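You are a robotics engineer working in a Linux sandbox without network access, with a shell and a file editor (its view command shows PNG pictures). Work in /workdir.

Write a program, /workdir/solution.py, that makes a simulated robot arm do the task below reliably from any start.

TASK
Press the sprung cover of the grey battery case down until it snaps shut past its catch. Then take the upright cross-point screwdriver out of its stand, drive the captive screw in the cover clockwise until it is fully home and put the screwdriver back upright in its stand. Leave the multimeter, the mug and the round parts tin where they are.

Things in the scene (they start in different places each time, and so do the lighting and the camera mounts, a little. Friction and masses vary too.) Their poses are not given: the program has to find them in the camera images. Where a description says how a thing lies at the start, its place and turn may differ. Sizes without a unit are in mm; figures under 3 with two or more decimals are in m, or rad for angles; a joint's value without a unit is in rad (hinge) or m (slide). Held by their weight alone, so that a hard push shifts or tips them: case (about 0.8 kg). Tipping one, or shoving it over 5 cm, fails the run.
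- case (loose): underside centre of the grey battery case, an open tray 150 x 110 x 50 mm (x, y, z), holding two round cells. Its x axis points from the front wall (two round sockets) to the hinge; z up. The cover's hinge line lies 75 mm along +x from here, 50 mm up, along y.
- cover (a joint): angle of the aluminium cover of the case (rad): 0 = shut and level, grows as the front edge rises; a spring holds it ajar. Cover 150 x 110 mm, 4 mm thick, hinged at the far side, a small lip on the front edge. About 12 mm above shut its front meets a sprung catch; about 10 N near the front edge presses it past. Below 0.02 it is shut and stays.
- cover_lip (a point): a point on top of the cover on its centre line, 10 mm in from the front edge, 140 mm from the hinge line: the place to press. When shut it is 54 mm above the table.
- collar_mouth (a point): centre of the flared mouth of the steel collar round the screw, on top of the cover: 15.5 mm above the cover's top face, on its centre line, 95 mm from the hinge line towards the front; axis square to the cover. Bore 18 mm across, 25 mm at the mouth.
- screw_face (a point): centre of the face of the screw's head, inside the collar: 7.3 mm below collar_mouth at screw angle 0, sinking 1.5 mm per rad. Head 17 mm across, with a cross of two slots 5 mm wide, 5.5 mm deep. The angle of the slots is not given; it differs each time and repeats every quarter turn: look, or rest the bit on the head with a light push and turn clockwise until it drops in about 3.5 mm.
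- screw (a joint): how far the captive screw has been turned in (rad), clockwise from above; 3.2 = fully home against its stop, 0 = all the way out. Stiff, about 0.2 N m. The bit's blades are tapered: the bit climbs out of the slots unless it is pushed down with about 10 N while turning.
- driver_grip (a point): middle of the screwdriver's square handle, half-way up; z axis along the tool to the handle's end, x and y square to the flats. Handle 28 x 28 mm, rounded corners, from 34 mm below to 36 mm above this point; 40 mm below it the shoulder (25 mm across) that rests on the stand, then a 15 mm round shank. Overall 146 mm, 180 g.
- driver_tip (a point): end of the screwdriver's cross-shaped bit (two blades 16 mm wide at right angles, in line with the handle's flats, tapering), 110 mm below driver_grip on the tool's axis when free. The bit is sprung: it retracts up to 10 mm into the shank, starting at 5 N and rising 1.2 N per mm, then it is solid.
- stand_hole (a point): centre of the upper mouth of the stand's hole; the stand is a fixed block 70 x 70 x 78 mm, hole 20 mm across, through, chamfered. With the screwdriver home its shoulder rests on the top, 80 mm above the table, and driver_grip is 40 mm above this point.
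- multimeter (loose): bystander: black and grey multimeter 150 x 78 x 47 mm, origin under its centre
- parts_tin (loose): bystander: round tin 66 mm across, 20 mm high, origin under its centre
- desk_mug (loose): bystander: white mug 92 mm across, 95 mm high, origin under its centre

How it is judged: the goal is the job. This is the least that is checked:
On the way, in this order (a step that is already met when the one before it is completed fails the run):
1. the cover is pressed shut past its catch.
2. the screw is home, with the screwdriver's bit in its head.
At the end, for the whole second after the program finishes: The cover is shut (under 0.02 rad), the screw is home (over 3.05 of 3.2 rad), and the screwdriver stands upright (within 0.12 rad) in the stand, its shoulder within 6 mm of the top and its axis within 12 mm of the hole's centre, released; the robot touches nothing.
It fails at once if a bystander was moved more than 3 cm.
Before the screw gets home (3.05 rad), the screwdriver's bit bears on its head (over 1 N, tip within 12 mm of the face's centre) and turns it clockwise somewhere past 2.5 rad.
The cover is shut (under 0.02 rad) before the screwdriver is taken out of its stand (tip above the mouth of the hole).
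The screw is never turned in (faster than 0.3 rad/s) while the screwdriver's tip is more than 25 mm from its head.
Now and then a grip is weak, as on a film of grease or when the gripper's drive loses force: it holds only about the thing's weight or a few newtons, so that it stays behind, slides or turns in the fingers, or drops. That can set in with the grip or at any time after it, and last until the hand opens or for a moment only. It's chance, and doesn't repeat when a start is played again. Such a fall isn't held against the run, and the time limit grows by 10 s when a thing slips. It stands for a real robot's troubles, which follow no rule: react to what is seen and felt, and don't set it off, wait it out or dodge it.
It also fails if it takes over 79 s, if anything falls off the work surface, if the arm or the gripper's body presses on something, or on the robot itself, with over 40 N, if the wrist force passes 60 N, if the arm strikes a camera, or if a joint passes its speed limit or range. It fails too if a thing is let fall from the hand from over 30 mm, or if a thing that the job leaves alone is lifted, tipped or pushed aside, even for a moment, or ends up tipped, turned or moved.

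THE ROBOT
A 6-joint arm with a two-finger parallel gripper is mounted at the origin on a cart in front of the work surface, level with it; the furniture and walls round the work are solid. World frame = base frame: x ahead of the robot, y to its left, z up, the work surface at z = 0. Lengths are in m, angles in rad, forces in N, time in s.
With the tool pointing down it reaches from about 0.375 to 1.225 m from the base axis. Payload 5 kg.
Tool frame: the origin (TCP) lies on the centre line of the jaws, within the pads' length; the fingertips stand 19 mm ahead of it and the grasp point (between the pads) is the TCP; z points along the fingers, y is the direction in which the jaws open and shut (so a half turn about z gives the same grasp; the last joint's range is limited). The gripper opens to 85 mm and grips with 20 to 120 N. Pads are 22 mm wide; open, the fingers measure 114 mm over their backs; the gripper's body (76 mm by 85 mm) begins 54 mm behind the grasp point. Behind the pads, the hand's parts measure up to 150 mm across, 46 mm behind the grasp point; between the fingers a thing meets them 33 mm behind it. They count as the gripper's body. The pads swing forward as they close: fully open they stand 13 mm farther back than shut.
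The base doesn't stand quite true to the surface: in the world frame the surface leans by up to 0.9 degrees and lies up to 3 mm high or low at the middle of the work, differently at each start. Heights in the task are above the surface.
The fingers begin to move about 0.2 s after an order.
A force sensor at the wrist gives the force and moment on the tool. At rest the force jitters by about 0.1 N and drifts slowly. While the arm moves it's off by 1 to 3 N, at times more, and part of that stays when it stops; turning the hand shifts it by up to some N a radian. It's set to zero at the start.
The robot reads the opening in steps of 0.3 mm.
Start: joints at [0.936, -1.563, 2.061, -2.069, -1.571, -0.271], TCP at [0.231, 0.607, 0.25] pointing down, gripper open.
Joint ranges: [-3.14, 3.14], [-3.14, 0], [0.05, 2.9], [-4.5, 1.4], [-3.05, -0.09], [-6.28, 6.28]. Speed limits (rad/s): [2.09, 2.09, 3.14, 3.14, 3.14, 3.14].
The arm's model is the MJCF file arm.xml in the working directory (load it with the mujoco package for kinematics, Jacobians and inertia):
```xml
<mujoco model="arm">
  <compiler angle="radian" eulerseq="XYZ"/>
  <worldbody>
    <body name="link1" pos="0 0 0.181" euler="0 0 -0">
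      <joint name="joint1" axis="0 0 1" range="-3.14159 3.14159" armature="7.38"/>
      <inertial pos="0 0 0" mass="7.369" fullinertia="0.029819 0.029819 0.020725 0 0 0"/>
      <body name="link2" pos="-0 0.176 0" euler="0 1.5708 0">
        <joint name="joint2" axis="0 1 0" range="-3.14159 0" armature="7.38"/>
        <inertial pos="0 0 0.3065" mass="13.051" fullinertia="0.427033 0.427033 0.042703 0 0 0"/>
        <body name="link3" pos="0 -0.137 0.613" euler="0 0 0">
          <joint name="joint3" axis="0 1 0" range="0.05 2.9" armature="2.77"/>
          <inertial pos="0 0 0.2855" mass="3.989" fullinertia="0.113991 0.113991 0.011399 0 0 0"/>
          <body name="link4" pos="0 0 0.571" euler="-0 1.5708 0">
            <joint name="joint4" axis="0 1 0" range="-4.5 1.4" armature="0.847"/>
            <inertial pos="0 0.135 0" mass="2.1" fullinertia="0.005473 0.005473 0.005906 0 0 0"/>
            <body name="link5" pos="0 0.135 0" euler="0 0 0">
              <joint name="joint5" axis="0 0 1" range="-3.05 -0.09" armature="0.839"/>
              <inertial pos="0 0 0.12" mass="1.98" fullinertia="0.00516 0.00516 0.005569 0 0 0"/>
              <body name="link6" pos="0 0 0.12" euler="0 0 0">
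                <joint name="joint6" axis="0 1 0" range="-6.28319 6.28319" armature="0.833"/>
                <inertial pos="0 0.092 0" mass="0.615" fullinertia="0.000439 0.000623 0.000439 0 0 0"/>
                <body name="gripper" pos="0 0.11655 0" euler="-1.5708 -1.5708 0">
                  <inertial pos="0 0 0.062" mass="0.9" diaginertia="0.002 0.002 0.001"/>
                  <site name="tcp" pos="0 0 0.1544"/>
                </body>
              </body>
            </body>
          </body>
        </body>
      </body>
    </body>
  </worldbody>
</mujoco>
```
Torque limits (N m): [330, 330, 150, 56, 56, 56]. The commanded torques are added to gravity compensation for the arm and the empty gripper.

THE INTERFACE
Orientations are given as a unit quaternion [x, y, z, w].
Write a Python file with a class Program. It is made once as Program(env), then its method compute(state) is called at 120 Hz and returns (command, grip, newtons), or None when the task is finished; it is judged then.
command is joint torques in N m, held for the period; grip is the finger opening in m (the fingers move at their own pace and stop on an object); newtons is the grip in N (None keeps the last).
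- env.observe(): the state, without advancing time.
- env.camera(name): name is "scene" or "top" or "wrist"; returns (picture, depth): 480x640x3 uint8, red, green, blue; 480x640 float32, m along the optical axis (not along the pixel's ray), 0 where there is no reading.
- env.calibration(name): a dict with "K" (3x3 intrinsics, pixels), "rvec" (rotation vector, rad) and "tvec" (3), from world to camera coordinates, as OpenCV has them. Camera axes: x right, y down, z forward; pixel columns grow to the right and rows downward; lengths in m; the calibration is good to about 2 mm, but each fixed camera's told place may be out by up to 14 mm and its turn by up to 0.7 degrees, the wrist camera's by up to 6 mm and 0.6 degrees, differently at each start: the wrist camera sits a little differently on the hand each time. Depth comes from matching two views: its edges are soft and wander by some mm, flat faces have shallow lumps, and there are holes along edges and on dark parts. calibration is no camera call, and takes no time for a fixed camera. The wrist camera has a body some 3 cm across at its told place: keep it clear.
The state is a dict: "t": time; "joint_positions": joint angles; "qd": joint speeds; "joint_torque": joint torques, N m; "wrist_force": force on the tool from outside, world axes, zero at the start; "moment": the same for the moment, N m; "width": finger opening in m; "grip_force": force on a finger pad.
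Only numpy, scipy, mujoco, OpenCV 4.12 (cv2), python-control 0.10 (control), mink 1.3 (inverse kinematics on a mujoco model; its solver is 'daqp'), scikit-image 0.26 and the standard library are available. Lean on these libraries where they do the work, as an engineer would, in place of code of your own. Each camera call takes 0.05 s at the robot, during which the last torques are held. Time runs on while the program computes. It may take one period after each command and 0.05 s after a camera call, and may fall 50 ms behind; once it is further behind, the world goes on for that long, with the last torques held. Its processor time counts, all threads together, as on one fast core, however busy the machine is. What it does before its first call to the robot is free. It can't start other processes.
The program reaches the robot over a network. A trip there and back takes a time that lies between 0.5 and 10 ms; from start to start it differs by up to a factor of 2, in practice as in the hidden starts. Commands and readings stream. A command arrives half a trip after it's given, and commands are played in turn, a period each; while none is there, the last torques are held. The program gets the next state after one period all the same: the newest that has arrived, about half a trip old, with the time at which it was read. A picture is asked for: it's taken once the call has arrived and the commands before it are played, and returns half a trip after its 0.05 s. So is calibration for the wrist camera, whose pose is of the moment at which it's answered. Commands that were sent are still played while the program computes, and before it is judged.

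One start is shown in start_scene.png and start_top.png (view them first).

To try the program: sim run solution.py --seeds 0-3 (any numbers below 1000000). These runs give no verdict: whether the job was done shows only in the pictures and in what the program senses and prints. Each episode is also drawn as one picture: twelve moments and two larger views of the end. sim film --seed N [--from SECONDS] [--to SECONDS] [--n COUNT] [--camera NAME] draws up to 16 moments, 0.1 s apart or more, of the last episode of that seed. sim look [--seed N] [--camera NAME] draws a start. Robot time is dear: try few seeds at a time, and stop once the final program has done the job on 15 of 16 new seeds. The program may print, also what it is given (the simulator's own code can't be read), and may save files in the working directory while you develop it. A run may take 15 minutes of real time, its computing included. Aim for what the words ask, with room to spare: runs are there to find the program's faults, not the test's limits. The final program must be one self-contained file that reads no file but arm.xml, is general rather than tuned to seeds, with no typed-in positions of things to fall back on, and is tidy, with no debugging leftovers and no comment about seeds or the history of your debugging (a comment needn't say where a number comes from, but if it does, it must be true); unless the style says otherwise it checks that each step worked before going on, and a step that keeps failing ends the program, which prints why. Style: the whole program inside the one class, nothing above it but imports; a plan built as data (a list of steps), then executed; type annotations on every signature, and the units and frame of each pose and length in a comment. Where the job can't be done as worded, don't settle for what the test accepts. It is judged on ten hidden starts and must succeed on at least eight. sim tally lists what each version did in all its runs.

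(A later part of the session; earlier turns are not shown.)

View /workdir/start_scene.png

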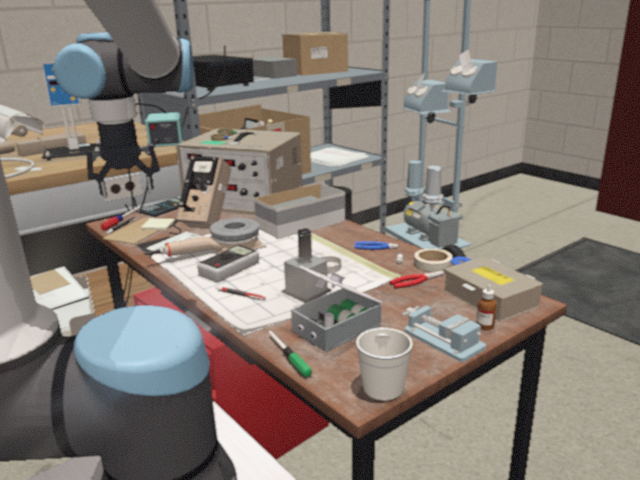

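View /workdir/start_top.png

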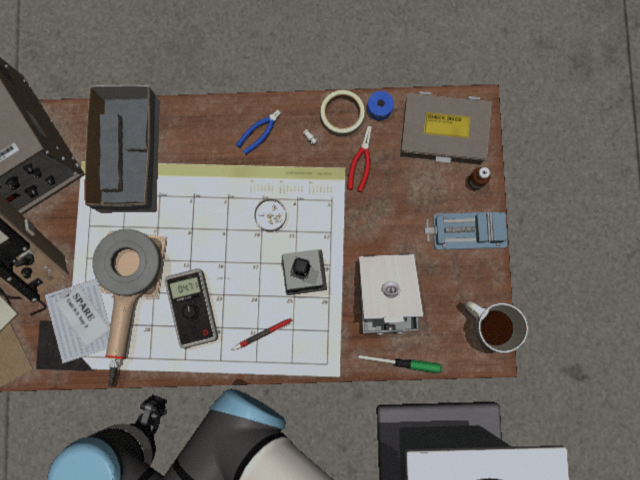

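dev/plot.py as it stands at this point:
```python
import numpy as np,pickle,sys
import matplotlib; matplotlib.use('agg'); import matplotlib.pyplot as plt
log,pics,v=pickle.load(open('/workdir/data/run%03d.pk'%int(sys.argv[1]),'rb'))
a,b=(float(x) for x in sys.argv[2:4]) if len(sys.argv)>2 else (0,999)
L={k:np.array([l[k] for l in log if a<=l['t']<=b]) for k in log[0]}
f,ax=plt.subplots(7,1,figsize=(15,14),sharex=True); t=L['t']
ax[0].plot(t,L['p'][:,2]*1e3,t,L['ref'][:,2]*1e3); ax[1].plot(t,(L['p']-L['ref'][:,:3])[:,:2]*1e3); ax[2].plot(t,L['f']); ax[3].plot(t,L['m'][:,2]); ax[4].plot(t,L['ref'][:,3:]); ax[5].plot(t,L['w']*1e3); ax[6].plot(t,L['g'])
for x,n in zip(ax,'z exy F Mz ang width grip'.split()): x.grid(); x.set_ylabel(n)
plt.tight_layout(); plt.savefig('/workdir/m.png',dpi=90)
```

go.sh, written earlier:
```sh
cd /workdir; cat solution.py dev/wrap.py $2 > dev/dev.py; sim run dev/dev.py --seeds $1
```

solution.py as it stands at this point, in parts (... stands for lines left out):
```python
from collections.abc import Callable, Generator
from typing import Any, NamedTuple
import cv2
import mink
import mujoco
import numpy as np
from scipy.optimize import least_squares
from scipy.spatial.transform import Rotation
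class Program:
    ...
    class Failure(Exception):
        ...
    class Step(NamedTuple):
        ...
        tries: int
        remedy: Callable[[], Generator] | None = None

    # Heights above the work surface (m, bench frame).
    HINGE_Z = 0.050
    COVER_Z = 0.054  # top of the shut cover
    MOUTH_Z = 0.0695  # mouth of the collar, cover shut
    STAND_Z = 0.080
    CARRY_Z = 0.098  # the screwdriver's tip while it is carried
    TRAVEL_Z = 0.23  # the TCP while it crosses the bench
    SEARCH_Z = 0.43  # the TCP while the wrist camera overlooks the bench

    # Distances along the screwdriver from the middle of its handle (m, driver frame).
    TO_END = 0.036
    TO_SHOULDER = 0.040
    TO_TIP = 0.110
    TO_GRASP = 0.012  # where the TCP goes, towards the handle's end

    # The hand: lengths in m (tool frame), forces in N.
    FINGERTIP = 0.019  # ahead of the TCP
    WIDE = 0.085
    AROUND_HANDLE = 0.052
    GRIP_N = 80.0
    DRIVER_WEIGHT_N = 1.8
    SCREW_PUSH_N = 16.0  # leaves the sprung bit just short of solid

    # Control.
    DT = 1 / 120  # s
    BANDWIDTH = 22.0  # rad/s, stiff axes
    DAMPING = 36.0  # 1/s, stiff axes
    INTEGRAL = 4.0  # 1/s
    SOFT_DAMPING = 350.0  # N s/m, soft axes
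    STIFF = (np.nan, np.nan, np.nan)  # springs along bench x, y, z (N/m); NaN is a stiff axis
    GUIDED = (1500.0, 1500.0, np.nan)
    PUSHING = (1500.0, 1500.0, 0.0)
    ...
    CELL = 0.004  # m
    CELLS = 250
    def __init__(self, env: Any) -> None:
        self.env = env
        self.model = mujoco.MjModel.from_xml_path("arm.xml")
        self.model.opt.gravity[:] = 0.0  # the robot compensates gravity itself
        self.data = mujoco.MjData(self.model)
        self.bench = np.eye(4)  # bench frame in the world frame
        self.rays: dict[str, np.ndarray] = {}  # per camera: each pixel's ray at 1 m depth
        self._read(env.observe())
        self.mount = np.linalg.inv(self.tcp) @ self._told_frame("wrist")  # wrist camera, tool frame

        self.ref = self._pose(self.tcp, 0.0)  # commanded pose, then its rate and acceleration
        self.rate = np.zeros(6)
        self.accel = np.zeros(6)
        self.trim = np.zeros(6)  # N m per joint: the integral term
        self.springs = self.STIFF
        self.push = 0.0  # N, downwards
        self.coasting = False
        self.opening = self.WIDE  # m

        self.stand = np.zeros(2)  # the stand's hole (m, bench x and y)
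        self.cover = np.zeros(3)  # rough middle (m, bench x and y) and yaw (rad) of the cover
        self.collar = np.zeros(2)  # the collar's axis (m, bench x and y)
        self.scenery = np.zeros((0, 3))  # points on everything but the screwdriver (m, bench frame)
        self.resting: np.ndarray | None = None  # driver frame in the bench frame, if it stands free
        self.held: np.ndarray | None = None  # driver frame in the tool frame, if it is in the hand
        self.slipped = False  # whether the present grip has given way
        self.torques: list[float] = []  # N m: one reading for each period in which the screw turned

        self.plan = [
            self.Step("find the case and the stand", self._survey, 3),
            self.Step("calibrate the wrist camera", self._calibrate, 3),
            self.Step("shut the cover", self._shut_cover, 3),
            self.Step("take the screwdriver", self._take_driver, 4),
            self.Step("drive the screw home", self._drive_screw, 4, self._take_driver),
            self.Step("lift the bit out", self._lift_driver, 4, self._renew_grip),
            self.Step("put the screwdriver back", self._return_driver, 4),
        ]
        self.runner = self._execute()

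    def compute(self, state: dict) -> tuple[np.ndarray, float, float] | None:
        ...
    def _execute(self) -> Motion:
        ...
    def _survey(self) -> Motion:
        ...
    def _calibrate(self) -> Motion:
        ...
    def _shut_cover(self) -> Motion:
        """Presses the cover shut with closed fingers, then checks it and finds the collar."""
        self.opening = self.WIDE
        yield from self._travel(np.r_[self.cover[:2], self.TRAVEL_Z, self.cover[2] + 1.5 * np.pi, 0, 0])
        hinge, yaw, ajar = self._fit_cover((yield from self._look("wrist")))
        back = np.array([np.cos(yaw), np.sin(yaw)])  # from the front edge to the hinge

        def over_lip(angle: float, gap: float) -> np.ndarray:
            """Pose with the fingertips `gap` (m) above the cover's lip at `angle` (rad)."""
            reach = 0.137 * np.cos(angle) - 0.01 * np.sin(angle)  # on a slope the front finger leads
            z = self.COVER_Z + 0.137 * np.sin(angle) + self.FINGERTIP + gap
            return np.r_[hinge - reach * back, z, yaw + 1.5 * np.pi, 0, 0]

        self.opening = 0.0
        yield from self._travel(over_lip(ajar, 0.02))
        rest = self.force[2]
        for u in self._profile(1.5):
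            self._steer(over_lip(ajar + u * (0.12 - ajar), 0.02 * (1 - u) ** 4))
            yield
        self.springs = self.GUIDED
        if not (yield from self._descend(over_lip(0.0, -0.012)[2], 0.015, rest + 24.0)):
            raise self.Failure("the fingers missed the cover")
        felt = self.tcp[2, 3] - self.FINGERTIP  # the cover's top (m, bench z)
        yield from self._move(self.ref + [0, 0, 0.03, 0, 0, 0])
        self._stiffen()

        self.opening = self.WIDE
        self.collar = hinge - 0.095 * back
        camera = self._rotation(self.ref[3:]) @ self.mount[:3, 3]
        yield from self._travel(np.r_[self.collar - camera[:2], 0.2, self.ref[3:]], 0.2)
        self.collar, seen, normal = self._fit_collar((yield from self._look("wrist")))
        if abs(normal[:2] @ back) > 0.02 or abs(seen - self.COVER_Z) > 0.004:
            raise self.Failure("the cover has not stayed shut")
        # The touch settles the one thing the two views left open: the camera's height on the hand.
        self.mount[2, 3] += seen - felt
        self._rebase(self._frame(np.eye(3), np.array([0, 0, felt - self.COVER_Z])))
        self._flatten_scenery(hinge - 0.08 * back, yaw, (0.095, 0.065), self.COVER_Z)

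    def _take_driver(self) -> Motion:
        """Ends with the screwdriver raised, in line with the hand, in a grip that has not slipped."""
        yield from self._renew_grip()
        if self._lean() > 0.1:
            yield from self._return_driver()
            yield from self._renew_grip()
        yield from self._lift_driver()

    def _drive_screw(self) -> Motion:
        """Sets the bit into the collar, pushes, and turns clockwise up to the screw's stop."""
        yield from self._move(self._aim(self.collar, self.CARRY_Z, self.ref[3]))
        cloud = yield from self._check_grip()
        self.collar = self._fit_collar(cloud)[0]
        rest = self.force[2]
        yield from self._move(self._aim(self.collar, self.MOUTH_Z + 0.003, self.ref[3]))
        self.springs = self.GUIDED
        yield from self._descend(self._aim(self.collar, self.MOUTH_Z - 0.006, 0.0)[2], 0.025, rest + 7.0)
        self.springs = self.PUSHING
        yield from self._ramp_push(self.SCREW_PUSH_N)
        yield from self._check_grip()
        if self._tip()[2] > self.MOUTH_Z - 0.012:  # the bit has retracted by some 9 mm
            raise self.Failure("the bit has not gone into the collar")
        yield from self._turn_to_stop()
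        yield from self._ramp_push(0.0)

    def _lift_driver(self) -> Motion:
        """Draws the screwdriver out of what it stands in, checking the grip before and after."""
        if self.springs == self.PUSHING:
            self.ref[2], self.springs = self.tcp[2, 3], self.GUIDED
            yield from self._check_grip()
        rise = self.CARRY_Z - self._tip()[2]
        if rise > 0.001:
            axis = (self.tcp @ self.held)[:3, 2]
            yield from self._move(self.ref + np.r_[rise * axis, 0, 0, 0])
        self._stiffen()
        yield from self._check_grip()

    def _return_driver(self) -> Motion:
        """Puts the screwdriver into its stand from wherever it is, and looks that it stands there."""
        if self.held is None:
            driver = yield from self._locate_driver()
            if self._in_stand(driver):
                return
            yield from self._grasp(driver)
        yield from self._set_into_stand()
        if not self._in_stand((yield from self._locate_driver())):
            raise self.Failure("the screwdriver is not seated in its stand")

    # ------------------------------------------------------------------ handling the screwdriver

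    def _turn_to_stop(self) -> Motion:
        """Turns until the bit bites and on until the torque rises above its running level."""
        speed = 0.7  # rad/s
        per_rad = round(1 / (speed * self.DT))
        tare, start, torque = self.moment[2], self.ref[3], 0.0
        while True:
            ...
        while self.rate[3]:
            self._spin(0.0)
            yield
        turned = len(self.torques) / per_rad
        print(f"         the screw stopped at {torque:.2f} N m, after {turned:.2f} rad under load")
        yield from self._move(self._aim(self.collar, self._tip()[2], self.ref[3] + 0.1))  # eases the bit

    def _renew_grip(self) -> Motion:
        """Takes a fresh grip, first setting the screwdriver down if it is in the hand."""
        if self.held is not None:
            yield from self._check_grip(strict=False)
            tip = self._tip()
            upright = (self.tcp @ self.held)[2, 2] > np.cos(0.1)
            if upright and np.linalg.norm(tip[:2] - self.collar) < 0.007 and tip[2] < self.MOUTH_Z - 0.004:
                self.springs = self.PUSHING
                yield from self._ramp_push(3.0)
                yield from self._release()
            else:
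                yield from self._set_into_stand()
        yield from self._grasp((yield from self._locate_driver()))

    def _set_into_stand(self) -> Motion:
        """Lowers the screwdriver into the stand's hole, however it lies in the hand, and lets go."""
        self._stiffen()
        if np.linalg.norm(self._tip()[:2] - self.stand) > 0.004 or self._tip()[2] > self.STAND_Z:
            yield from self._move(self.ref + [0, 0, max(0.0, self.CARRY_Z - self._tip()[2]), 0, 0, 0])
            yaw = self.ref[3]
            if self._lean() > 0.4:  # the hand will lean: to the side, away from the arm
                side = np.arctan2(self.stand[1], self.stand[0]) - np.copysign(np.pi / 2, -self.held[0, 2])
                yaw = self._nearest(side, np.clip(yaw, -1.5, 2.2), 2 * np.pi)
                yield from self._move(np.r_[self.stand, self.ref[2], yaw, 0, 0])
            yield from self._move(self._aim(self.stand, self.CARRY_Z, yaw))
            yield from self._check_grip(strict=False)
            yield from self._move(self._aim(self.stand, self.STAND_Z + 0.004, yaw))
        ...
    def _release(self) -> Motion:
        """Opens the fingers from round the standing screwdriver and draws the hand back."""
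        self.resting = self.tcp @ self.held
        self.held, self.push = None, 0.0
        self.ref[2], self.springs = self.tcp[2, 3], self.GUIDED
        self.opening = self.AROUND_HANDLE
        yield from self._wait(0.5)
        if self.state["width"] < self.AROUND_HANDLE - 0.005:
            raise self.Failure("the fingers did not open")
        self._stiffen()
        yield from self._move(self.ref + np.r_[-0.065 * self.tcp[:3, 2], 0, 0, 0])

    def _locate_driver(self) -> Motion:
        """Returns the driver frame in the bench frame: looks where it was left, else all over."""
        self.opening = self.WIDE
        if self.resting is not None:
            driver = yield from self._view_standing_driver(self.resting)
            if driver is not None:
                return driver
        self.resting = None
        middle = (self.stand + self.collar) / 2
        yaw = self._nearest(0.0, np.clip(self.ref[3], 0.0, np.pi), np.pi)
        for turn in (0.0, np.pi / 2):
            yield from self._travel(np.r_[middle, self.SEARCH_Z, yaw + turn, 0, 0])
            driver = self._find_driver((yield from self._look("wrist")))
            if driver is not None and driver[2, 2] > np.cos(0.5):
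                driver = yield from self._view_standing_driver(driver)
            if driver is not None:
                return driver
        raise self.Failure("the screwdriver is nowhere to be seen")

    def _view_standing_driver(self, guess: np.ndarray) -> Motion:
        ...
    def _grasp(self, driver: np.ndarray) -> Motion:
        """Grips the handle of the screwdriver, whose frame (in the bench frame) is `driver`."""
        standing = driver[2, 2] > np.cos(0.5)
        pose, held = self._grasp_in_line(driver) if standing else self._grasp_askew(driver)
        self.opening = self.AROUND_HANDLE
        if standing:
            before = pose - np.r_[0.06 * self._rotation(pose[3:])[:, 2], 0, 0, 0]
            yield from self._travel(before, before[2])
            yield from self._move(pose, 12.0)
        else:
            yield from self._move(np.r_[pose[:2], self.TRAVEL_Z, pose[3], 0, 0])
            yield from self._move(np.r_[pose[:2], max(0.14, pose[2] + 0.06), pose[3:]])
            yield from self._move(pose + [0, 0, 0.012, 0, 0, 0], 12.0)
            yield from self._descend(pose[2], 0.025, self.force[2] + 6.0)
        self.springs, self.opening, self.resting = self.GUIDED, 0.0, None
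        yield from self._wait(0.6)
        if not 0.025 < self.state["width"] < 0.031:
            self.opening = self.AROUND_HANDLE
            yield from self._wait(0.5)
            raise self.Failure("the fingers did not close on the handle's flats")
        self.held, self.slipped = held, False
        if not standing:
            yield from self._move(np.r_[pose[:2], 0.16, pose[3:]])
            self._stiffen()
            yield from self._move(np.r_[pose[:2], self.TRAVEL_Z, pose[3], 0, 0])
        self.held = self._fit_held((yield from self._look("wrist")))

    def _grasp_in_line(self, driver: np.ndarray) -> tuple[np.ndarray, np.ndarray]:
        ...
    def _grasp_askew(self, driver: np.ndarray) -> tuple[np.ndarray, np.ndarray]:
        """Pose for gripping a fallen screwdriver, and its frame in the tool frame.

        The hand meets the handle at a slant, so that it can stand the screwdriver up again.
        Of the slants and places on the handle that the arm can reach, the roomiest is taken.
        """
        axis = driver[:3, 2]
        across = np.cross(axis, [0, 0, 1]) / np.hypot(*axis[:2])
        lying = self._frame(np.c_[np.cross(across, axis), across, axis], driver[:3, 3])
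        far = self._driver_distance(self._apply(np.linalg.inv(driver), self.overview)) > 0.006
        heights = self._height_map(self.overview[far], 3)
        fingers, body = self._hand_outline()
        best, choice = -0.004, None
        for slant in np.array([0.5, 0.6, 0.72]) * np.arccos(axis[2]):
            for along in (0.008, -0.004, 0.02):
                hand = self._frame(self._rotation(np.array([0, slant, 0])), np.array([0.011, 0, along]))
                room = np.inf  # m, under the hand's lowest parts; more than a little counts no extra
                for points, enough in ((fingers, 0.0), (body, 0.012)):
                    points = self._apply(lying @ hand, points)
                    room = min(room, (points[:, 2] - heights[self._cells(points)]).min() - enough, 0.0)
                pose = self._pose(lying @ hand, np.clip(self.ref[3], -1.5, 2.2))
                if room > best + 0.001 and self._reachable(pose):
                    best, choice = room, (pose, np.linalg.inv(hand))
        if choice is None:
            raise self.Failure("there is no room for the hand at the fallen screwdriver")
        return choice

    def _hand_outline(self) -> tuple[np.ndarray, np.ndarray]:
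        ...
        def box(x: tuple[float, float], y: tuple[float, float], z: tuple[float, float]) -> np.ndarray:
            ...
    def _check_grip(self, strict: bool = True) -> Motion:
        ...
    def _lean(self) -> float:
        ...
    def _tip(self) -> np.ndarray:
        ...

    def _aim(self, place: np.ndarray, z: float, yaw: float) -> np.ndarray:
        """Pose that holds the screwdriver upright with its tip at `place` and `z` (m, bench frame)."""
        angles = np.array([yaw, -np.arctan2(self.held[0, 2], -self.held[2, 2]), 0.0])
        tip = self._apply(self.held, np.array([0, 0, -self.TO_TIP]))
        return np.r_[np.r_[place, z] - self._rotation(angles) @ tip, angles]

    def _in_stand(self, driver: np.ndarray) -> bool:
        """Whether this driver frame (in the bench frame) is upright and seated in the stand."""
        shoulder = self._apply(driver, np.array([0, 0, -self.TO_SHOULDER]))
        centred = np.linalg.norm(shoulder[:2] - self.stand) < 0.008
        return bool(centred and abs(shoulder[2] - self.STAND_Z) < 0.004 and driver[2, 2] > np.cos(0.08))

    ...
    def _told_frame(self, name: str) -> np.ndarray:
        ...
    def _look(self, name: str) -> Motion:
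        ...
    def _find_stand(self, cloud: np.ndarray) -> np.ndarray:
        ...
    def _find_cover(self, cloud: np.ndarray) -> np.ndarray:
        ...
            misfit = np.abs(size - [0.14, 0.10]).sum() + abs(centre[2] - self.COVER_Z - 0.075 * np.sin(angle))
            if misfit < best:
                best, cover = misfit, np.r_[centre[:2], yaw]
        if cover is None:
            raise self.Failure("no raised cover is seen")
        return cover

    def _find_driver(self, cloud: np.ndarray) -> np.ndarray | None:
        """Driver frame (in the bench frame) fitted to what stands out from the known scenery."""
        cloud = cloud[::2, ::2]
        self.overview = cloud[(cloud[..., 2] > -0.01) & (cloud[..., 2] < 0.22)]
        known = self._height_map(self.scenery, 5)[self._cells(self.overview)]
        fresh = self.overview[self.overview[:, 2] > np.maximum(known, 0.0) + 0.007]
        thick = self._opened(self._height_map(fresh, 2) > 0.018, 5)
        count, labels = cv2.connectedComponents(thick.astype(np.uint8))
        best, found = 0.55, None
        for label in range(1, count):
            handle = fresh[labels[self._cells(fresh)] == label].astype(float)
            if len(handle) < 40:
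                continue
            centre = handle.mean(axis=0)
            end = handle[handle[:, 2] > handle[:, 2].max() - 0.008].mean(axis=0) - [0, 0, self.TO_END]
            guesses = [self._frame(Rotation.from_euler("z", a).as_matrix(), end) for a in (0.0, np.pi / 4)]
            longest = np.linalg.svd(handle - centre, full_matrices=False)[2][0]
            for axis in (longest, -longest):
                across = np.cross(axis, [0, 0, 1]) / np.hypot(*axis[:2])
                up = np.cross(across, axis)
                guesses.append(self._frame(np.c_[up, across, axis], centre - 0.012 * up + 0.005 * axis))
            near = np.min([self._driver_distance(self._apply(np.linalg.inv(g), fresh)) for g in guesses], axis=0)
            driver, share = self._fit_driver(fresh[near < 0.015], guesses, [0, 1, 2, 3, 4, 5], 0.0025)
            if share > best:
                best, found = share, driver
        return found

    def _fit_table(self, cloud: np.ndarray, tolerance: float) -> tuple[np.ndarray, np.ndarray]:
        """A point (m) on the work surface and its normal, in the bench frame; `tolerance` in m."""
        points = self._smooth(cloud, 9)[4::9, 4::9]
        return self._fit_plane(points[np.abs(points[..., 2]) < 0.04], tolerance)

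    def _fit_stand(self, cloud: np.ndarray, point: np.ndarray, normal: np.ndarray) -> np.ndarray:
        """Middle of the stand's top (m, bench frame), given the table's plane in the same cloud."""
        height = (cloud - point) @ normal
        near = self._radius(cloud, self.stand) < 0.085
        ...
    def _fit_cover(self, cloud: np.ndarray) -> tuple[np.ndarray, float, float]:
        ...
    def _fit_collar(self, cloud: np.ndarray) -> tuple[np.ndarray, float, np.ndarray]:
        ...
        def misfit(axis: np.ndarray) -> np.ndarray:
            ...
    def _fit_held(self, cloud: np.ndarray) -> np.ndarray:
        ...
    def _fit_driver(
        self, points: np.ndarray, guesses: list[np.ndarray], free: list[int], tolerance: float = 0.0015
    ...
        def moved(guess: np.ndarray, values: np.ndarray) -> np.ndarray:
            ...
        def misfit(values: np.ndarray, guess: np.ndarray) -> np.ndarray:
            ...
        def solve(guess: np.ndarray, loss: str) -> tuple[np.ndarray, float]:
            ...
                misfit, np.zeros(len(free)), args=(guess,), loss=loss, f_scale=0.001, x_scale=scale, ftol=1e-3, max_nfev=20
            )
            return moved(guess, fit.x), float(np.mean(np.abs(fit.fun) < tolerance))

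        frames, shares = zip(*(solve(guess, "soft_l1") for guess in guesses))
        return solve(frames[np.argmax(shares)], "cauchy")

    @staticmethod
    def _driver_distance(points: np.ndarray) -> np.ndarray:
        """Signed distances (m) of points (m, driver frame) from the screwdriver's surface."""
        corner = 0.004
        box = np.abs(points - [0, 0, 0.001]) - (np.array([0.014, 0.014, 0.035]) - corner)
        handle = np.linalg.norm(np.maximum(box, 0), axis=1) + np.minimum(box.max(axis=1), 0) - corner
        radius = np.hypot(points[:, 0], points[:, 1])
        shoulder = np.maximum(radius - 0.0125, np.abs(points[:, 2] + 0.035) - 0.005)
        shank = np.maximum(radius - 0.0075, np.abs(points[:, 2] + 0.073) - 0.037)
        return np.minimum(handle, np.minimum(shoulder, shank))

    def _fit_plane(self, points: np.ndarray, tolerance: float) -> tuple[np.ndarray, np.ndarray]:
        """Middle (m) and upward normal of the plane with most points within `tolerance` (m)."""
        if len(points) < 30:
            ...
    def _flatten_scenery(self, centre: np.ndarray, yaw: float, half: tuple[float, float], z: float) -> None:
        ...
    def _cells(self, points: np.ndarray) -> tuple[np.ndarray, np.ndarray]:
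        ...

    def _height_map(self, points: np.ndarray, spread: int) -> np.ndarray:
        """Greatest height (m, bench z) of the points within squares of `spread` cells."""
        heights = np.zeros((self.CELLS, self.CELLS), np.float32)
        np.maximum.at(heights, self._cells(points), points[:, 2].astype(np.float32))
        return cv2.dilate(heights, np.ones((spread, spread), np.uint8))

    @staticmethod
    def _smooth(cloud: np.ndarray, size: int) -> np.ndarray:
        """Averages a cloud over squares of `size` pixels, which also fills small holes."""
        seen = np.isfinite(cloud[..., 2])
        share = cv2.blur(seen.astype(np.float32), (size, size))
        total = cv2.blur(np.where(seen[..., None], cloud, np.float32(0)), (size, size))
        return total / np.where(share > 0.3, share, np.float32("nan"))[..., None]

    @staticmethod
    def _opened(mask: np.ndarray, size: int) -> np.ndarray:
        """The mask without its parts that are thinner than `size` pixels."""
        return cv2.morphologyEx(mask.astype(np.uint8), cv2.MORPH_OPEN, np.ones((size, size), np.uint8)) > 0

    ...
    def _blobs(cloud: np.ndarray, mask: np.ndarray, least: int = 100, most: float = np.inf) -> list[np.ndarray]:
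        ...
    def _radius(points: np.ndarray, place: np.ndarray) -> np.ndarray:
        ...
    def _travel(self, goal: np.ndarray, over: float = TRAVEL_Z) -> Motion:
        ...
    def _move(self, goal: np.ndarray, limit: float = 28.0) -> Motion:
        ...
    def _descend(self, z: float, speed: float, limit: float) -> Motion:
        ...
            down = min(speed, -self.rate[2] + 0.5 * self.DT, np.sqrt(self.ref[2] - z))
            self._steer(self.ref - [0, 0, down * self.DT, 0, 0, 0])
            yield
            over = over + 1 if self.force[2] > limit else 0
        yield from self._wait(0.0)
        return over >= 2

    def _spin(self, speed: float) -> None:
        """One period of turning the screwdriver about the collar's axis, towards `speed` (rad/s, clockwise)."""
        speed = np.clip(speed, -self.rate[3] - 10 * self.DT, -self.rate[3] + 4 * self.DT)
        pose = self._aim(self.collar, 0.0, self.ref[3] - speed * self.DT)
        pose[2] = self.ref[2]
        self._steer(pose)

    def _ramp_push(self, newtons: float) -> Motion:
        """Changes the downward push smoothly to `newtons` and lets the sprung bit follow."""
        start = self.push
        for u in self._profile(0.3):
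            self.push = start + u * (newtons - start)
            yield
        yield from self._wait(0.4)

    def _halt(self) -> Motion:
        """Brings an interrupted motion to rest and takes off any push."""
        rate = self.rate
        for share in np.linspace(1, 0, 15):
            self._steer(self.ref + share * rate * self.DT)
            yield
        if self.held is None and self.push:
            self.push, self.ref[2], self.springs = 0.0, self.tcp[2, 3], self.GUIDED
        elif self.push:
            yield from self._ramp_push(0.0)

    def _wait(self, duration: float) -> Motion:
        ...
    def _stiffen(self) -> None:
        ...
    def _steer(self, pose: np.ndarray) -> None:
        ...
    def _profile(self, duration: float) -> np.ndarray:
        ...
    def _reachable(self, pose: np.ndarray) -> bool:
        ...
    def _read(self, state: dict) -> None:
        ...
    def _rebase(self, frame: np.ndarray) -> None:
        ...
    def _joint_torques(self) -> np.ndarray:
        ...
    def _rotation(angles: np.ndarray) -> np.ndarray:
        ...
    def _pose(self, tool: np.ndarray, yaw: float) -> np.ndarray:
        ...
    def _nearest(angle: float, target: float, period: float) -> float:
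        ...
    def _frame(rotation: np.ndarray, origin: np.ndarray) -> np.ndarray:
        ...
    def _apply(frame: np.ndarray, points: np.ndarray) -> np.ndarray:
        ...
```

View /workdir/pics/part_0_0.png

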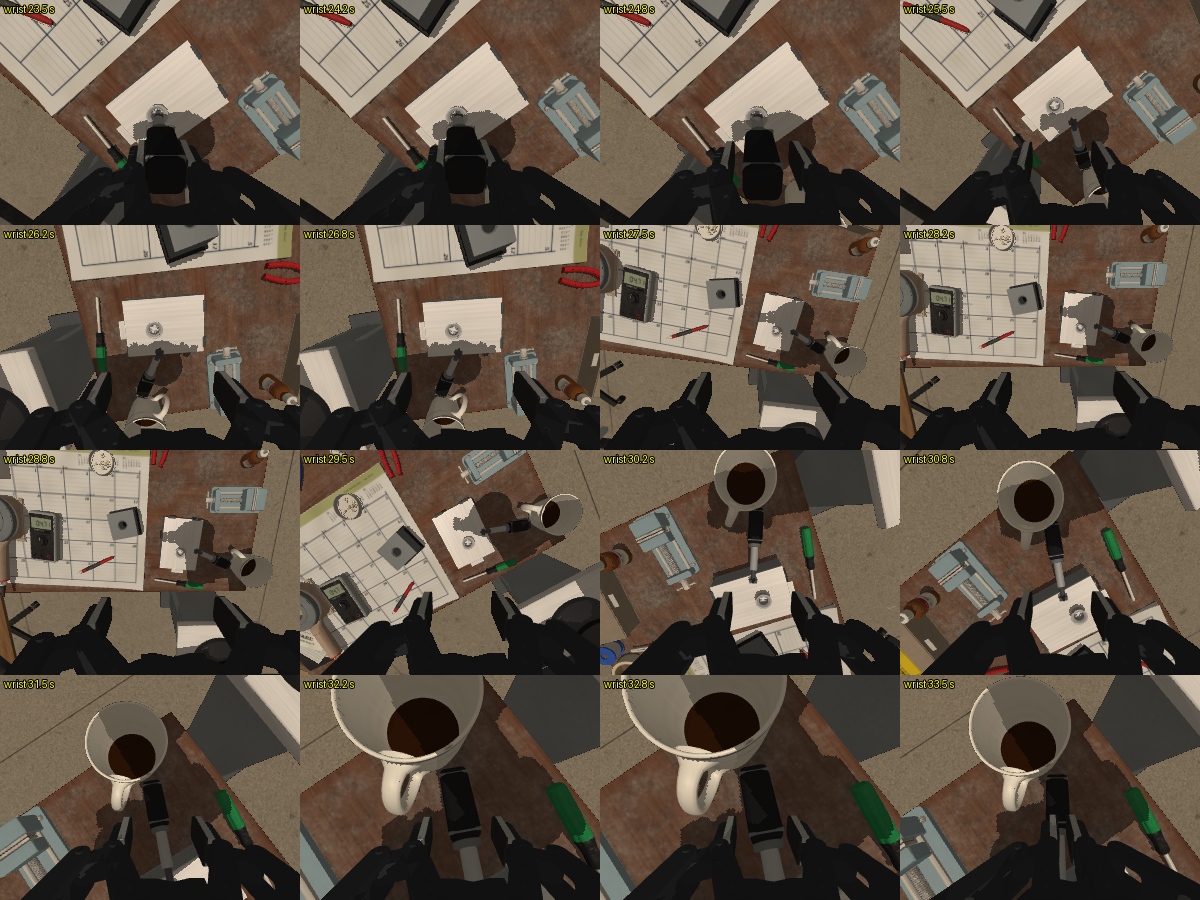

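```bash
cd /workdir; cat > dev/ed.py <<'E'
import re
class Ed:
    def __init__(s): s.t=open('/workdir/solution.py').read()
    def rep(s,a,b):
        assert s.t.count(a)==1,(s.t.count(a),a); s.t=s.t.replace(a,b)
    def method(s,name,new):
        m=re.search(r'    def %s\(.*?(?=\n\n    (def |@|# ---)|\Z)'%name,s.t,re.S); assert m,name
        s.t=s.t[:m.start()]+new.strip('\n')+s.t[m.end():]
    def save(s): open('/workdir/solution.py','w').write(s.t)
E
cat > dev/e1.py <<'E'
from ed import Ed
e=Ed()
e.rep("    SCREW_PUSH_N = 16.0  # leaves the sprung bit just short of solid\n","    SCREW_PUSH_N = 20.0  # presses the sprung bit in until it is solid\n    REST_PUSH_N = 4.0  # keeps the bit seated without pressing it in\n")
e.rep("    STAND_Z = 0.080\n","    HOME_Z = 0.0539  # the bit's end, seated in the slots of a screw that is home\n    STAND_Z = 0.080\n")
e.rep("    TO_TIP = 0.110\n","    TO_TIP = 0.110\n    BIT_TRAVEL = 0.010\n")
e.method('_drive_screw','''
    def _drive_screw(self) -> Motion:
        """Sets the bit into the collar, pushes, and turns clockwise up to the screw's stop."""
        if not self._in_collar():
            yield from self._move(self._aim(self.collar, self.CARRY_Z, self.ref[3]))
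            self.collar = self._fit_collar((yield from self._check_grip()))[0]
            yield from self._move(self._aim(self.collar, self.MOUTH_Z + 0.003, self.ref[3]))
        elif self.ref[3] < 0.0:  # the last joint needs room to turn clockwise
            self._guide()
            yield from self._move(self.ref + [0, 0, self.MOUTH_Z - 0.004 - self._tip()[2], 0, 0, 0])
            yield from self._move(self._aim(self.collar, self.MOUTH_Z - 0.004, self.ref[3] + np.pi))
        tare = self.moment[2]
        self._guide()
        yield from self._descend(self._aim(self.collar, self.MOUTH_Z - 0.006, 0.0)[2], 0.025, self.force[2] + 7.0)
        yield from self._ramp_push(self.SCREW_PUSH_N)
        yield from self._check_grip()
        if self._tip()[2] + self.BIT_TRAVEL > self.MOUTH_Z - 0.003:
            raise self.Failure("the bit has not gone into the collar")
        yield from self._turn_to_stop(tare)
        yield from self._check_grip(strict=False)
        proud = self._tip()[2] + self.BIT_TRAVEL - self.HOME_Z
        print(f"         the bit is {proud * 1000:+.1f} mm from the depth of a screw that is home")
        if proud > 0.0025:
            raise self.Failure("the screw has stopped short of home")
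        yield from self._ramp_push(self.REST_PUSH_N)
''')
e.method('_lift_driver','''
    def _lift_driver(self) -> Motion:
        """Draws the screwdriver out of what it stands in, and checks that it has come along."""
        if self.slipped:
            raise self.Failure("the grip is weak")
        self._guide()
        if self._in_collar():  # a first check while the collar can still take it back
            yield from self._move(self.ref + [0, 0, 0.01, 0, 0, 0])
            yield from self._check_grip()
        rise = max(0.0, self.CARRY_Z - self._tip()[2])
        yield from self._move(self.ref + np.r_[rise * (self.tcp @ self.held)[:3, 2], 0, 0, 0])
        self._stiffen()
        yield from self._check_grip()
''')
e.method('_take_driver','''
    def _take_driver(self) -> Motion:
        """Ends with a sound grip in line with the screwdriver, which is raised or in the collar."""
        yield from self._renew_grip()
        if self._lean() > 0.1:
            yield from self._return_driver()
            yield from self._renew_grip()
        if not self._in_collar():
            yield from self._lift_driver()
''')
e.method('_turn_to_stop','''
    def _turn_to_stop(self, tare: float) -> Motion:
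        """Turns until the bit bites and the torque then rises; `tare` is the idle moment (N m)."""
        speed = 0.7  # rad/s
        per_rad = round(1 / (speed * self.DT))
        start, torque = self.ref[3], 0.0
        loaded: list[float] = []  # N m, one for each period in which the bit has driven the screw
        while True:
            self._spin(speed)
            yield
            torque += 0.25 * (self.moment[2] - tare - torque)
            if self.slipped:
                raise self.Failure("the grip gave way while turning")
            if start - self.ref[3] > 5.5:
                raise self.Failure("the screw's stop was not felt")
            if torque > 0.12:
                loaded.append(torque)
            earlier = loaded[-per_rad // 2 : -per_rad // 5]
            if torque > (np.median(earlier) + 0.09 if len(earlier) > per_rad // 5 else 0.38):
                break
        print(f"         the screw stopped at {torque:.2f} N m, after {len(loaded) / per_rad:.2f} rad under load")
        for back in [-0.5] * 35 + [0.0] * 10:  # rad/s: a short turn back takes the strain off the bit
            self._spin(back)
            yield
''')
e.method('_renew_grip','''
    def _renew_grip(self) -> Motion:
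        """Takes a fresh grip: on the spot if the collar bears the screwdriver, else by way of the stand."""
        if self.held is not None:
            yield from self._check_grip(strict=False)
            if self._in_collar() and self.regrips < 2:
                self.regrips += 1
                yield from self._regrip()
                return
            yield from self._set_into_stand()
        yield from self._grasp((yield from self._locate_driver()))

    def _regrip(self) -> Motion:
        """Opens the fingers and shuts them again, too briefly for the screwdriver to topple."""
        self._guide()
        yield from self._descend(self.ref[2] + self.HOME_Z - self._tip()[2], 0.02, self.force[2] + 3.0)
        self.opening = 0.042
        yield from self._wait(0.12)
        self.opening = 0.0
        yield from self._wait(0.5)
        self.held, self.slipped = self._fit_held((yield from self._look("wrist"))), False
''')
e.rep("        self.torques: list[float] = []  # N m: one reading for each period in which the screw turned\n","        self.regrips = 0  # how often it has been renewed on the spot\n")
e.rep("self.held, self.slipped = held, False","self.held, self.slipped, self.regrips = held, False, 0")
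e.rep("""        self.held, self.push = None, 0.0
        self.ref[2], self.springs = self.tcp[2, 3], self.GUIDED
        self.opening = self.AROUND_HANDLE
""","""        self.held, self.opening = None, self.AROUND_HANDLE
""")
e.rep("""    def _in_stand(self""",'''    def _in_collar(self) -> bool:
        """Whether the held screwdriver is upright with its bit inside the collar."""
        tip = self._tip()
        centred = np.linalg.norm(tip[:2] - self.collar) < 0.007
        return bool(centred and tip[2] < self.MOUTH_Z - 0.002 and (self.tcp @ self.held)[2, 2] > np.cos(0.1))

    def _in_stand(self''')
e.method('_spin','''
    def _spin(self, speed: float) -> None:
        """One period of turning the hand about the collar's axis, towards `speed` (rad/s, clockwise)."""
        turn = np.clip(-speed, self.rate[3] - 5 * self.DT, self.rate[3] + 10 * self.DT) * self.DT
        x, y = self.ref[:2] - self.collar
        self._steer(self.ref + turn * np.array([-y, x, 0, 1, 0, 0]))
''')
e.method('_ramp_push','''
    def _ramp_push(self, newtons: float) -> Motion:
        """Frees the hand's height and changes its downward push smoothly to `newtons`."""
        start, self.springs = self.push, self.PUSHING
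        yield from self._wait(0.0)
        for u in self._profile(0.6):
            self.push = start + u * (newtons - start)
            yield
        yield from self._wait(0.4)
''')
e.rep("""        if self.held is None and self.push:
            self.push, self.ref[2], self.springs = 0.0, self.tcp[2, 3], self.GUIDED
        elif self.push:
            yield from self._ramp_push(0.0)
""","""        if self.push and self.held is not None:
            yield from self._ramp_push(self.REST_PUSH_N)
        if self.push:
            self._guide()
""")
e.method('_stiffen','''
    def _guide(self) -> None:
        """Holds the hand's height without a push, and lets it yield sideways."""
        if self.springs is self.PUSHING:
            self.ref = np.r_[self.ref[:2], self.tcp[2, 3], self.ref[3:]]
        self.springs, self.push = self.GUIDED, 0.0

    def _stiffen(self) -> None:
        """Makes all axes stiff, at the place to which the soft ones have yielded."""
        self.ref = np.r_[np.where(np.isnan(self.springs), self.ref[:3], self.tcp[:3, 3]), self.ref[3:]]
        self.springs, self.push = self.STIFF, 0.0
''')
e.t=e.t.replace("        self.springs = self.GUIDED\n","        self._guide()\n")
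e.rep("        self.springs, self.opening, self.resting = self.GUIDED, 0.0, None\n","        self._guide()\n        self.opening, self.resting = 0.0, None\n")
e.method('_find_driver','''
    def _find_driver(self, cloud: np.ndarray) -> np.ndarray | None:
        """Driver frame (in the bench frame) fitted to what stands out from the known scenery."""
        on_bench = (np.abs(cloud[..., 2] - 0.1) < 0.11) & (self._radius(cloud, (self.stand + self.collar) / 2) < 0.36)
        points = cloud[on_bench]
        known = self._height_map(self.scenery, 5)[self._cells(points)]
        fresh = points[points[:, 2] > known + 0.007].astype(float)
        count, labels = cv2.connectedComponents(self._opened(self._height_map(fresh, 2) > 0.018, 5).astype(np.uint8))
        best, found = 0.6, None
        for label in range(1, count):
            handle = fresh[labels[self._cells(fresh)] == label]
            if len(handle) < 150:
                continue
            centre = handle.mean(axis=0)
            longest = np.linalg.svd(handle[::4] - centre, full_matrices=False)[2][0]
            in_line = np.linalg.norm(np.cross(fresh - centre, longest), axis=1) < 0.025
            near = fresh[in_line & (np.linalg.norm(fresh - centre, axis=1) < 0.13)]
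            end = handle[handle[:, 2] > handle[:, 2].max() - 0.008].mean(axis=0) - [0, 0, self.TO_END]
            guesses = [self._frame(Rotation.from_euler("z", a).as_matrix(), end) for a in (0.0, np.pi / 4)]
            for axis in (longest, -longest):
                axes = self._lying_axes(axis)
                slid = [self._frame(axes, centre + axes @ [-0.01, 0, s]) for s in np.arange(-0.02, 0.05, 0.005)]
                gaps = [np.abs(self._driver_distance(self._apply(np.linalg.inv(g), near[::4]))).mean() for g in slid]
                guesses.append(slid[np.argmin(gaps)])
            driver, share = self._fit_driver(near, guesses, [0, 1, 2, 3, 4, 5], 0.0025)
            if share > best:
                best, found = share, driver
        if found is not None:
            self.obstacles = points[self._driver_distance(self._apply(np.linalg.inv(found), points)) > 0.008]
        return found
''')
e.rep("""        across = np.cross(axis, [0, 0, 1]) / np.hypot(*axis[:2])
        lying = self._frame(np.c_[np.cross(across, axis), across, axis], driver[:3, 3])
        far = self._driver_distance(self._apply(np.linalg.inv(driver), self.overview)) > 0.006
        heights = self._height_map(self.overview[far], 3)
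""","""        lying = self._frame(self._lying_axes(axis), driver[:3, 3])
        heights = self._height_map(self.obstacles, 3)
""")
e.rep("""    @staticmethod
    def _nearest(""",'''    @staticmethod
    def _lying_axes(axis: np.ndarray) -> np.ndarray:
        """Axes in the bench frame with z along `axis`, y level and x upwards."""
        across = np.cross(axis, [0, 0, 1]) / np.hypot(*axis[:2])
        return np.c_[np.cross(across, axis), across, axis]

    @staticmethod
    def _nearest(''')
e.rep("        self.resting: np","        self.obstacles = np.zeros((0, 3))  # the same, from the wrist camera, round a fallen screwdriver\n        self.resting: np")
e.save()
E
python dev/e1.py; sh dev/go.sh 1-4; python dev/plot.py 3 8 40
```

View /workdir/m.png

```text
seed 1: ran (29.54 s, 0.05 s of it while the program computed)
  peaks (forces smoothed over 0.04 s; joint_speed as a share of its limit): {'wrist_N': 22.69, 'joint_speed': 0.72}
  printed:
    /workdir/data/run005.pk
      0.1 s  done: find the case and the stand
      4.2 s  done: calibrate the wrist camera
       collar [-0.0737  0.735 ] 0.05455593712708001 [ 0.0058 -0.0017  1.    ]
     11.1 s  done: shut the cover
       fit 12.4 free 4144 [502.9063 459.1897 119.0667] [0.0012 0.008  1.    ] 0.94 20ms
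       fit 14.1 held 1849 [ 0.4269  0.     11.7848] [ 0.0061  0.     -1.    ] 0.97 4ms
       fit 14.9 held 2047 [ 0.4197  0.     11.7826] [ 0.0084  0.     -1.    ] 0.95 4ms
     14.9 s  done: take the screwdriver
       fit 16.1 held 1998 [ 0.3744  0.     11.7514] [ 0.0089  0.     -1.    ] 0.97 8ms
       collar [-0.6767 -0.0268] 0.05399625637469162 [ 0.0032 -0.0039  1.    ]
       fit 18.1 held 1922 [ 0.4264  0.     11.6931] [ 0.0045  0.     -1.    ] 0.98 8ms
             the screw stopped at 0.36 N m, after 1.94 rad under load
       fit 21.4 held 1887 [ 0.3199  0.     11.6782] [ 0.0032  0.     -1.    ] 0.99 3ms
             the bit is -1.0 mm from the depth of a screw that is home
     22.4 s  done: drive the screw home
       fit 22.8 held 1926 [ 0.3629  0.     11.7886] [ 0.0066  0.     -1.    ] 0.99 4ms
       fit 23.3 held 1959 [ 0.3224  0.     11.8032] [ 0.009  0.    -1.   ] 0.95 8ms
     23.3 s  done: lift the bit out
       fit 24.6 held 1967 [ 0.3005  0.     11.7654] [ 0.0082  0.     -1.    ] 0.94 8ms
       fit 26.7 held 1755 [ 0.3497  0.     11.7732] [ 0.0066  0.     -1.    ] 0.98 4ms
       fit 28.2 free 4322 [503.2823 458.3964 119.1212] [-0.0091 -0.0164  0.9998] 0.91 24ms
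     28.2 s  done: put the screwdriver back
seed 2: ran (32.88 s, 0.05 s of it while the program computed)
  peaks (forces smoothed over 0.04 s; joint_speed as a share of its limit): {'wrist_N': 22.72, 'joint_speed': 0.72}
  printed:
    /workdir/data/run003.pk
      0.1 s  done: find the case and the stand
      4.2 s  done: calibrate the wrist camera
       collar [-0.9047  0.3742] 0.05453973489644404 [0.0041 0.0027 1.    ]
     10.9 s  done: shut the cover
       fit 12.2 free 3976 [492.0189 448.1892 119.0988] [-0.016   0.0057  0.9999] 0.93 13ms
       fit 13.8 held 1851 [ 0.588   0.     11.8805] [-0.0046  0.     -1.    ] 0.97 4ms
       fit 14.6 held 1993 [ 0.5088  0.     12.0495] [ 0.0024  0.     -1.    ] 0.95 4ms
     14.6 s  done: take the screwdriver
       fit 15.8 held 2012 [ 0.4937  0.     12.0896] [ 0.0025  0.     -1.    ] 0.96 4ms
       collar [ 0.3124 -0.7541] 0.05400727455531364 [0.0058 0.0001 1.    ]
       fit 17.7 held 1915 [ 0.5674  0.     11.9483] [-0.0023  0.     -1.    ] 0.97 4ms
             the screw stopped at 0.30 N m, after 2.79 rad under load
       fit 24.0 held 1811 [ 0.4628  0.     11.9289] [ 0.0021  0.     -1.    ] 0.97 8ms
             the bit is -1.1 mm from the depth of a screw that is home
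     25.1 s  done: drive the screw home
       fit 25.4 held 1923 [ 0.4439  0.     11.9577] [ 0.0011  0.     -1.    ] 0.97 4ms
       fit 26.0 held 1953 [ 0.4302  0.     11.9217] [ 0.0023  0.     -1.    ] 0.96 7ms
     26.0 s  done: lift the bit out
       fit 27.3 held 1899 [ 0.4618  0.     12.0425] [ 0.0028  0.     -1.    ] 0.96 8ms
       fit 29.3 held 1783 [ 0.4916  0.     11.8763] [-0.0022  0.     -1.    ] 0.98 4ms
       fit 31.5 free 3764 [492.6617 447.0917 119.1459] [0.0008 0.0061 1.    ] 0.91 19ms
     31.5 s  done: put the screwdriver back
seed 3: ran (30.17 s, 0.13 s of it while the program computed)
  peaks (forces smoothed over 0.04 s; joint_speed as a share of its limit): {'wrist_N': 24.25, 'joint_speed': 0.72}
  printed:
    /workdir/data/run004.pk
      0.1 s  done: find the case and the stand
      4.4 s  done: calibrate the wrist camera
       collar [-0.1709  0.7228] 0.054549213987556966 [ 0.0058 -0.0023  1.    ]
     11.4 s  done: shut the cover
       fit 12.7 free 3731 [544.2908 431.8483 118.924 ] [-0.014   0.0059  0.9999] 0.92 24ms
       fit 14.2 held 1859 [ 0.3117  0.     11.8682] [-0.0042  0.     -1.    ] 0.97 4ms
       fit 15.0 held 2014 [ 0.2613  0.     12.0018] [ 0.0015  0.     -1.    ] 0.96 6ms
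     15.0 s  done: take the screwdriver
       fit 16.3 held 2047 [ 0.2858  0.     11.9176] [ 0.0004  0.     -1.    ] 0.96 4ms
       collar [-0.09   -0.3351] 0.05406926821739466 [ 0.0047 -0.0011  1.    ]
       fit 18.2 held 1932 [ 0.3151  0.     11.8388] [-0.0036  0.     -1.    ] 0.98 4ms
             the screw stopped at 0.31 N m, after 2.20 rad under load
       fit 21.9 held 1895 [ 0.3024  0.     11.8208] [-0.0027  0.     -1.    ] 0.97 4ms
             the bit is -1.3 mm from the depth of a screw that is home
     23.0 s  done: drive the screw home
       fit 23.3 held 1999 [ 0.1995  0.     11.9256] [-0.001  0.    -1.   ] 0.97 4ms
       fit 23.9 held 2021 [ 0.2338  0.     11.9254] [ 0.0005  0.     -1.    ] 0.95 8ms
     23.9 s  done: lift the bit out
       fit 25.2 held 2006 [ 0.199   0.     11.9826] [ 0.0002  0.     -1.    ] 0.96 4ms
       fit 27.3 held 1863 [ 0.2289  0.     11.9203] [-0.0004  0.     -1.    ] 0.98 8ms
       fit 28.7 free 4019 [545.3324 431.0948 118.8744] [0.0323 0.025  0.9992] 0.91 12ms
     28.7 s  done: put the screwdriver back
seed 4: ran (33.85 s, 0.15 s of it while the program computed)
  peaks (forces smoothed over 0.04 s; joint_speed as a share of its limit): {'wrist_N': 23.15, 'joint_speed': 0.72}
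  printed:
    /workdir/data/run006.pk
      0.1 s  done: find the case and the stand
      4.6 s  done: calibrate the wrist camera
       collar [-0.5495  0.34  ] 0.05457334972029618 [0.0026 0.003  1.    ]
     10.7 s  done: shut the cover
       fit 11.9 free 3881 [541.993  335.3948 119.1638] [-0.0264  0.0066  0.9996] 0.93 16ms
       fit 13.4 held 1577 [ 0.3709  0.     11.4425] [-0.0032  0.     -1.    ] 0.97 8ms
     13.4 s  could not take the screwdriver: the grip is weak
       fit 13.7 held 1698 [ 0.3811  0.     11.5165] [ 0.001  0.    -1.   ] 0.96 8ms
       fit 14.0 held 1652 [0.6929 0.     9.634 ] [-0.0032  0.     -1.    ] 0.98 7ms
       fit 15.7 free 3497 [541.9441 335.6167 119.226 ] [-0.0229  0.0032  0.9997] 0.9 18ms
       fit 17.2 held 1670 [ 0.2459  0.     11.9576] [-0.0064  0.     -1.    ] 0.97 8ms
       fit 17.9 held 1722 [ 0.2648  0.     11.8711] [ 0.0005  0.     -1.    ] 0.95 4ms
     17.9 s  done: take the screwdriver
       fit 19.0 held 1822 [ 0.1548  0.     11.893 ] [-0.0001  0.     -1.    ] 0.95 12ms
       collar [0.3025 0.1785] 0.05400599185854961 [0.0044 0.0007 1.    ]
       fit 20.9 held 1710 [ 0.2181  0.     11.8636] [-0.0055  0.     -1.    ] 0.96 9ms
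             the screw stopped at 0.37 N m, after 1.93 rad under load
       fit 25.9 held 1667 [ 0.193   0.     11.7592] [-0.0057  0.     -1.    ] 0.96 4ms
             the bit is -0.7 mm from the depth of a screw that is home
     26.9 s  done: drive the screw home
       fit 27.3 held 1785 [ 0.148   0.     11.8626] [-0.001  0.    -1.   ] 0.96 4ms
       fit 27.8 held 1742 [ 0.106   0.     11.8573] [ 0.0022  0.     -1.    ] 0.93 8ms
     27.8 s  done: lift the bit out
       fit 28.9 held 1757 [ 0.0877  0.     11.86  ] [ 0.0014  0.     -1.    ] 0.94 4ms
       fit 30.9 held 1615 [ 0.1761  0.     11.9208] [-0.0054  0.     -1.    ] 0.97 4ms
       fit 32.4 free 3534 [541.7858 334.5375 119.3126] [0.0424 0.0035 0.9991] 0.91 34ms
     32.4 s  done: put the screwdriver back
seed 1 drawn, picture: /workdir/pics/film_15_1.png
seed 2 drawn, picture: /workdir/pics/film_15_2.png
seed 3 drawn, picture: /workdir/pics/film_15_3.png
seed 4 drawn, picture: /workdir/pics/film_15_4.png
4 run
```

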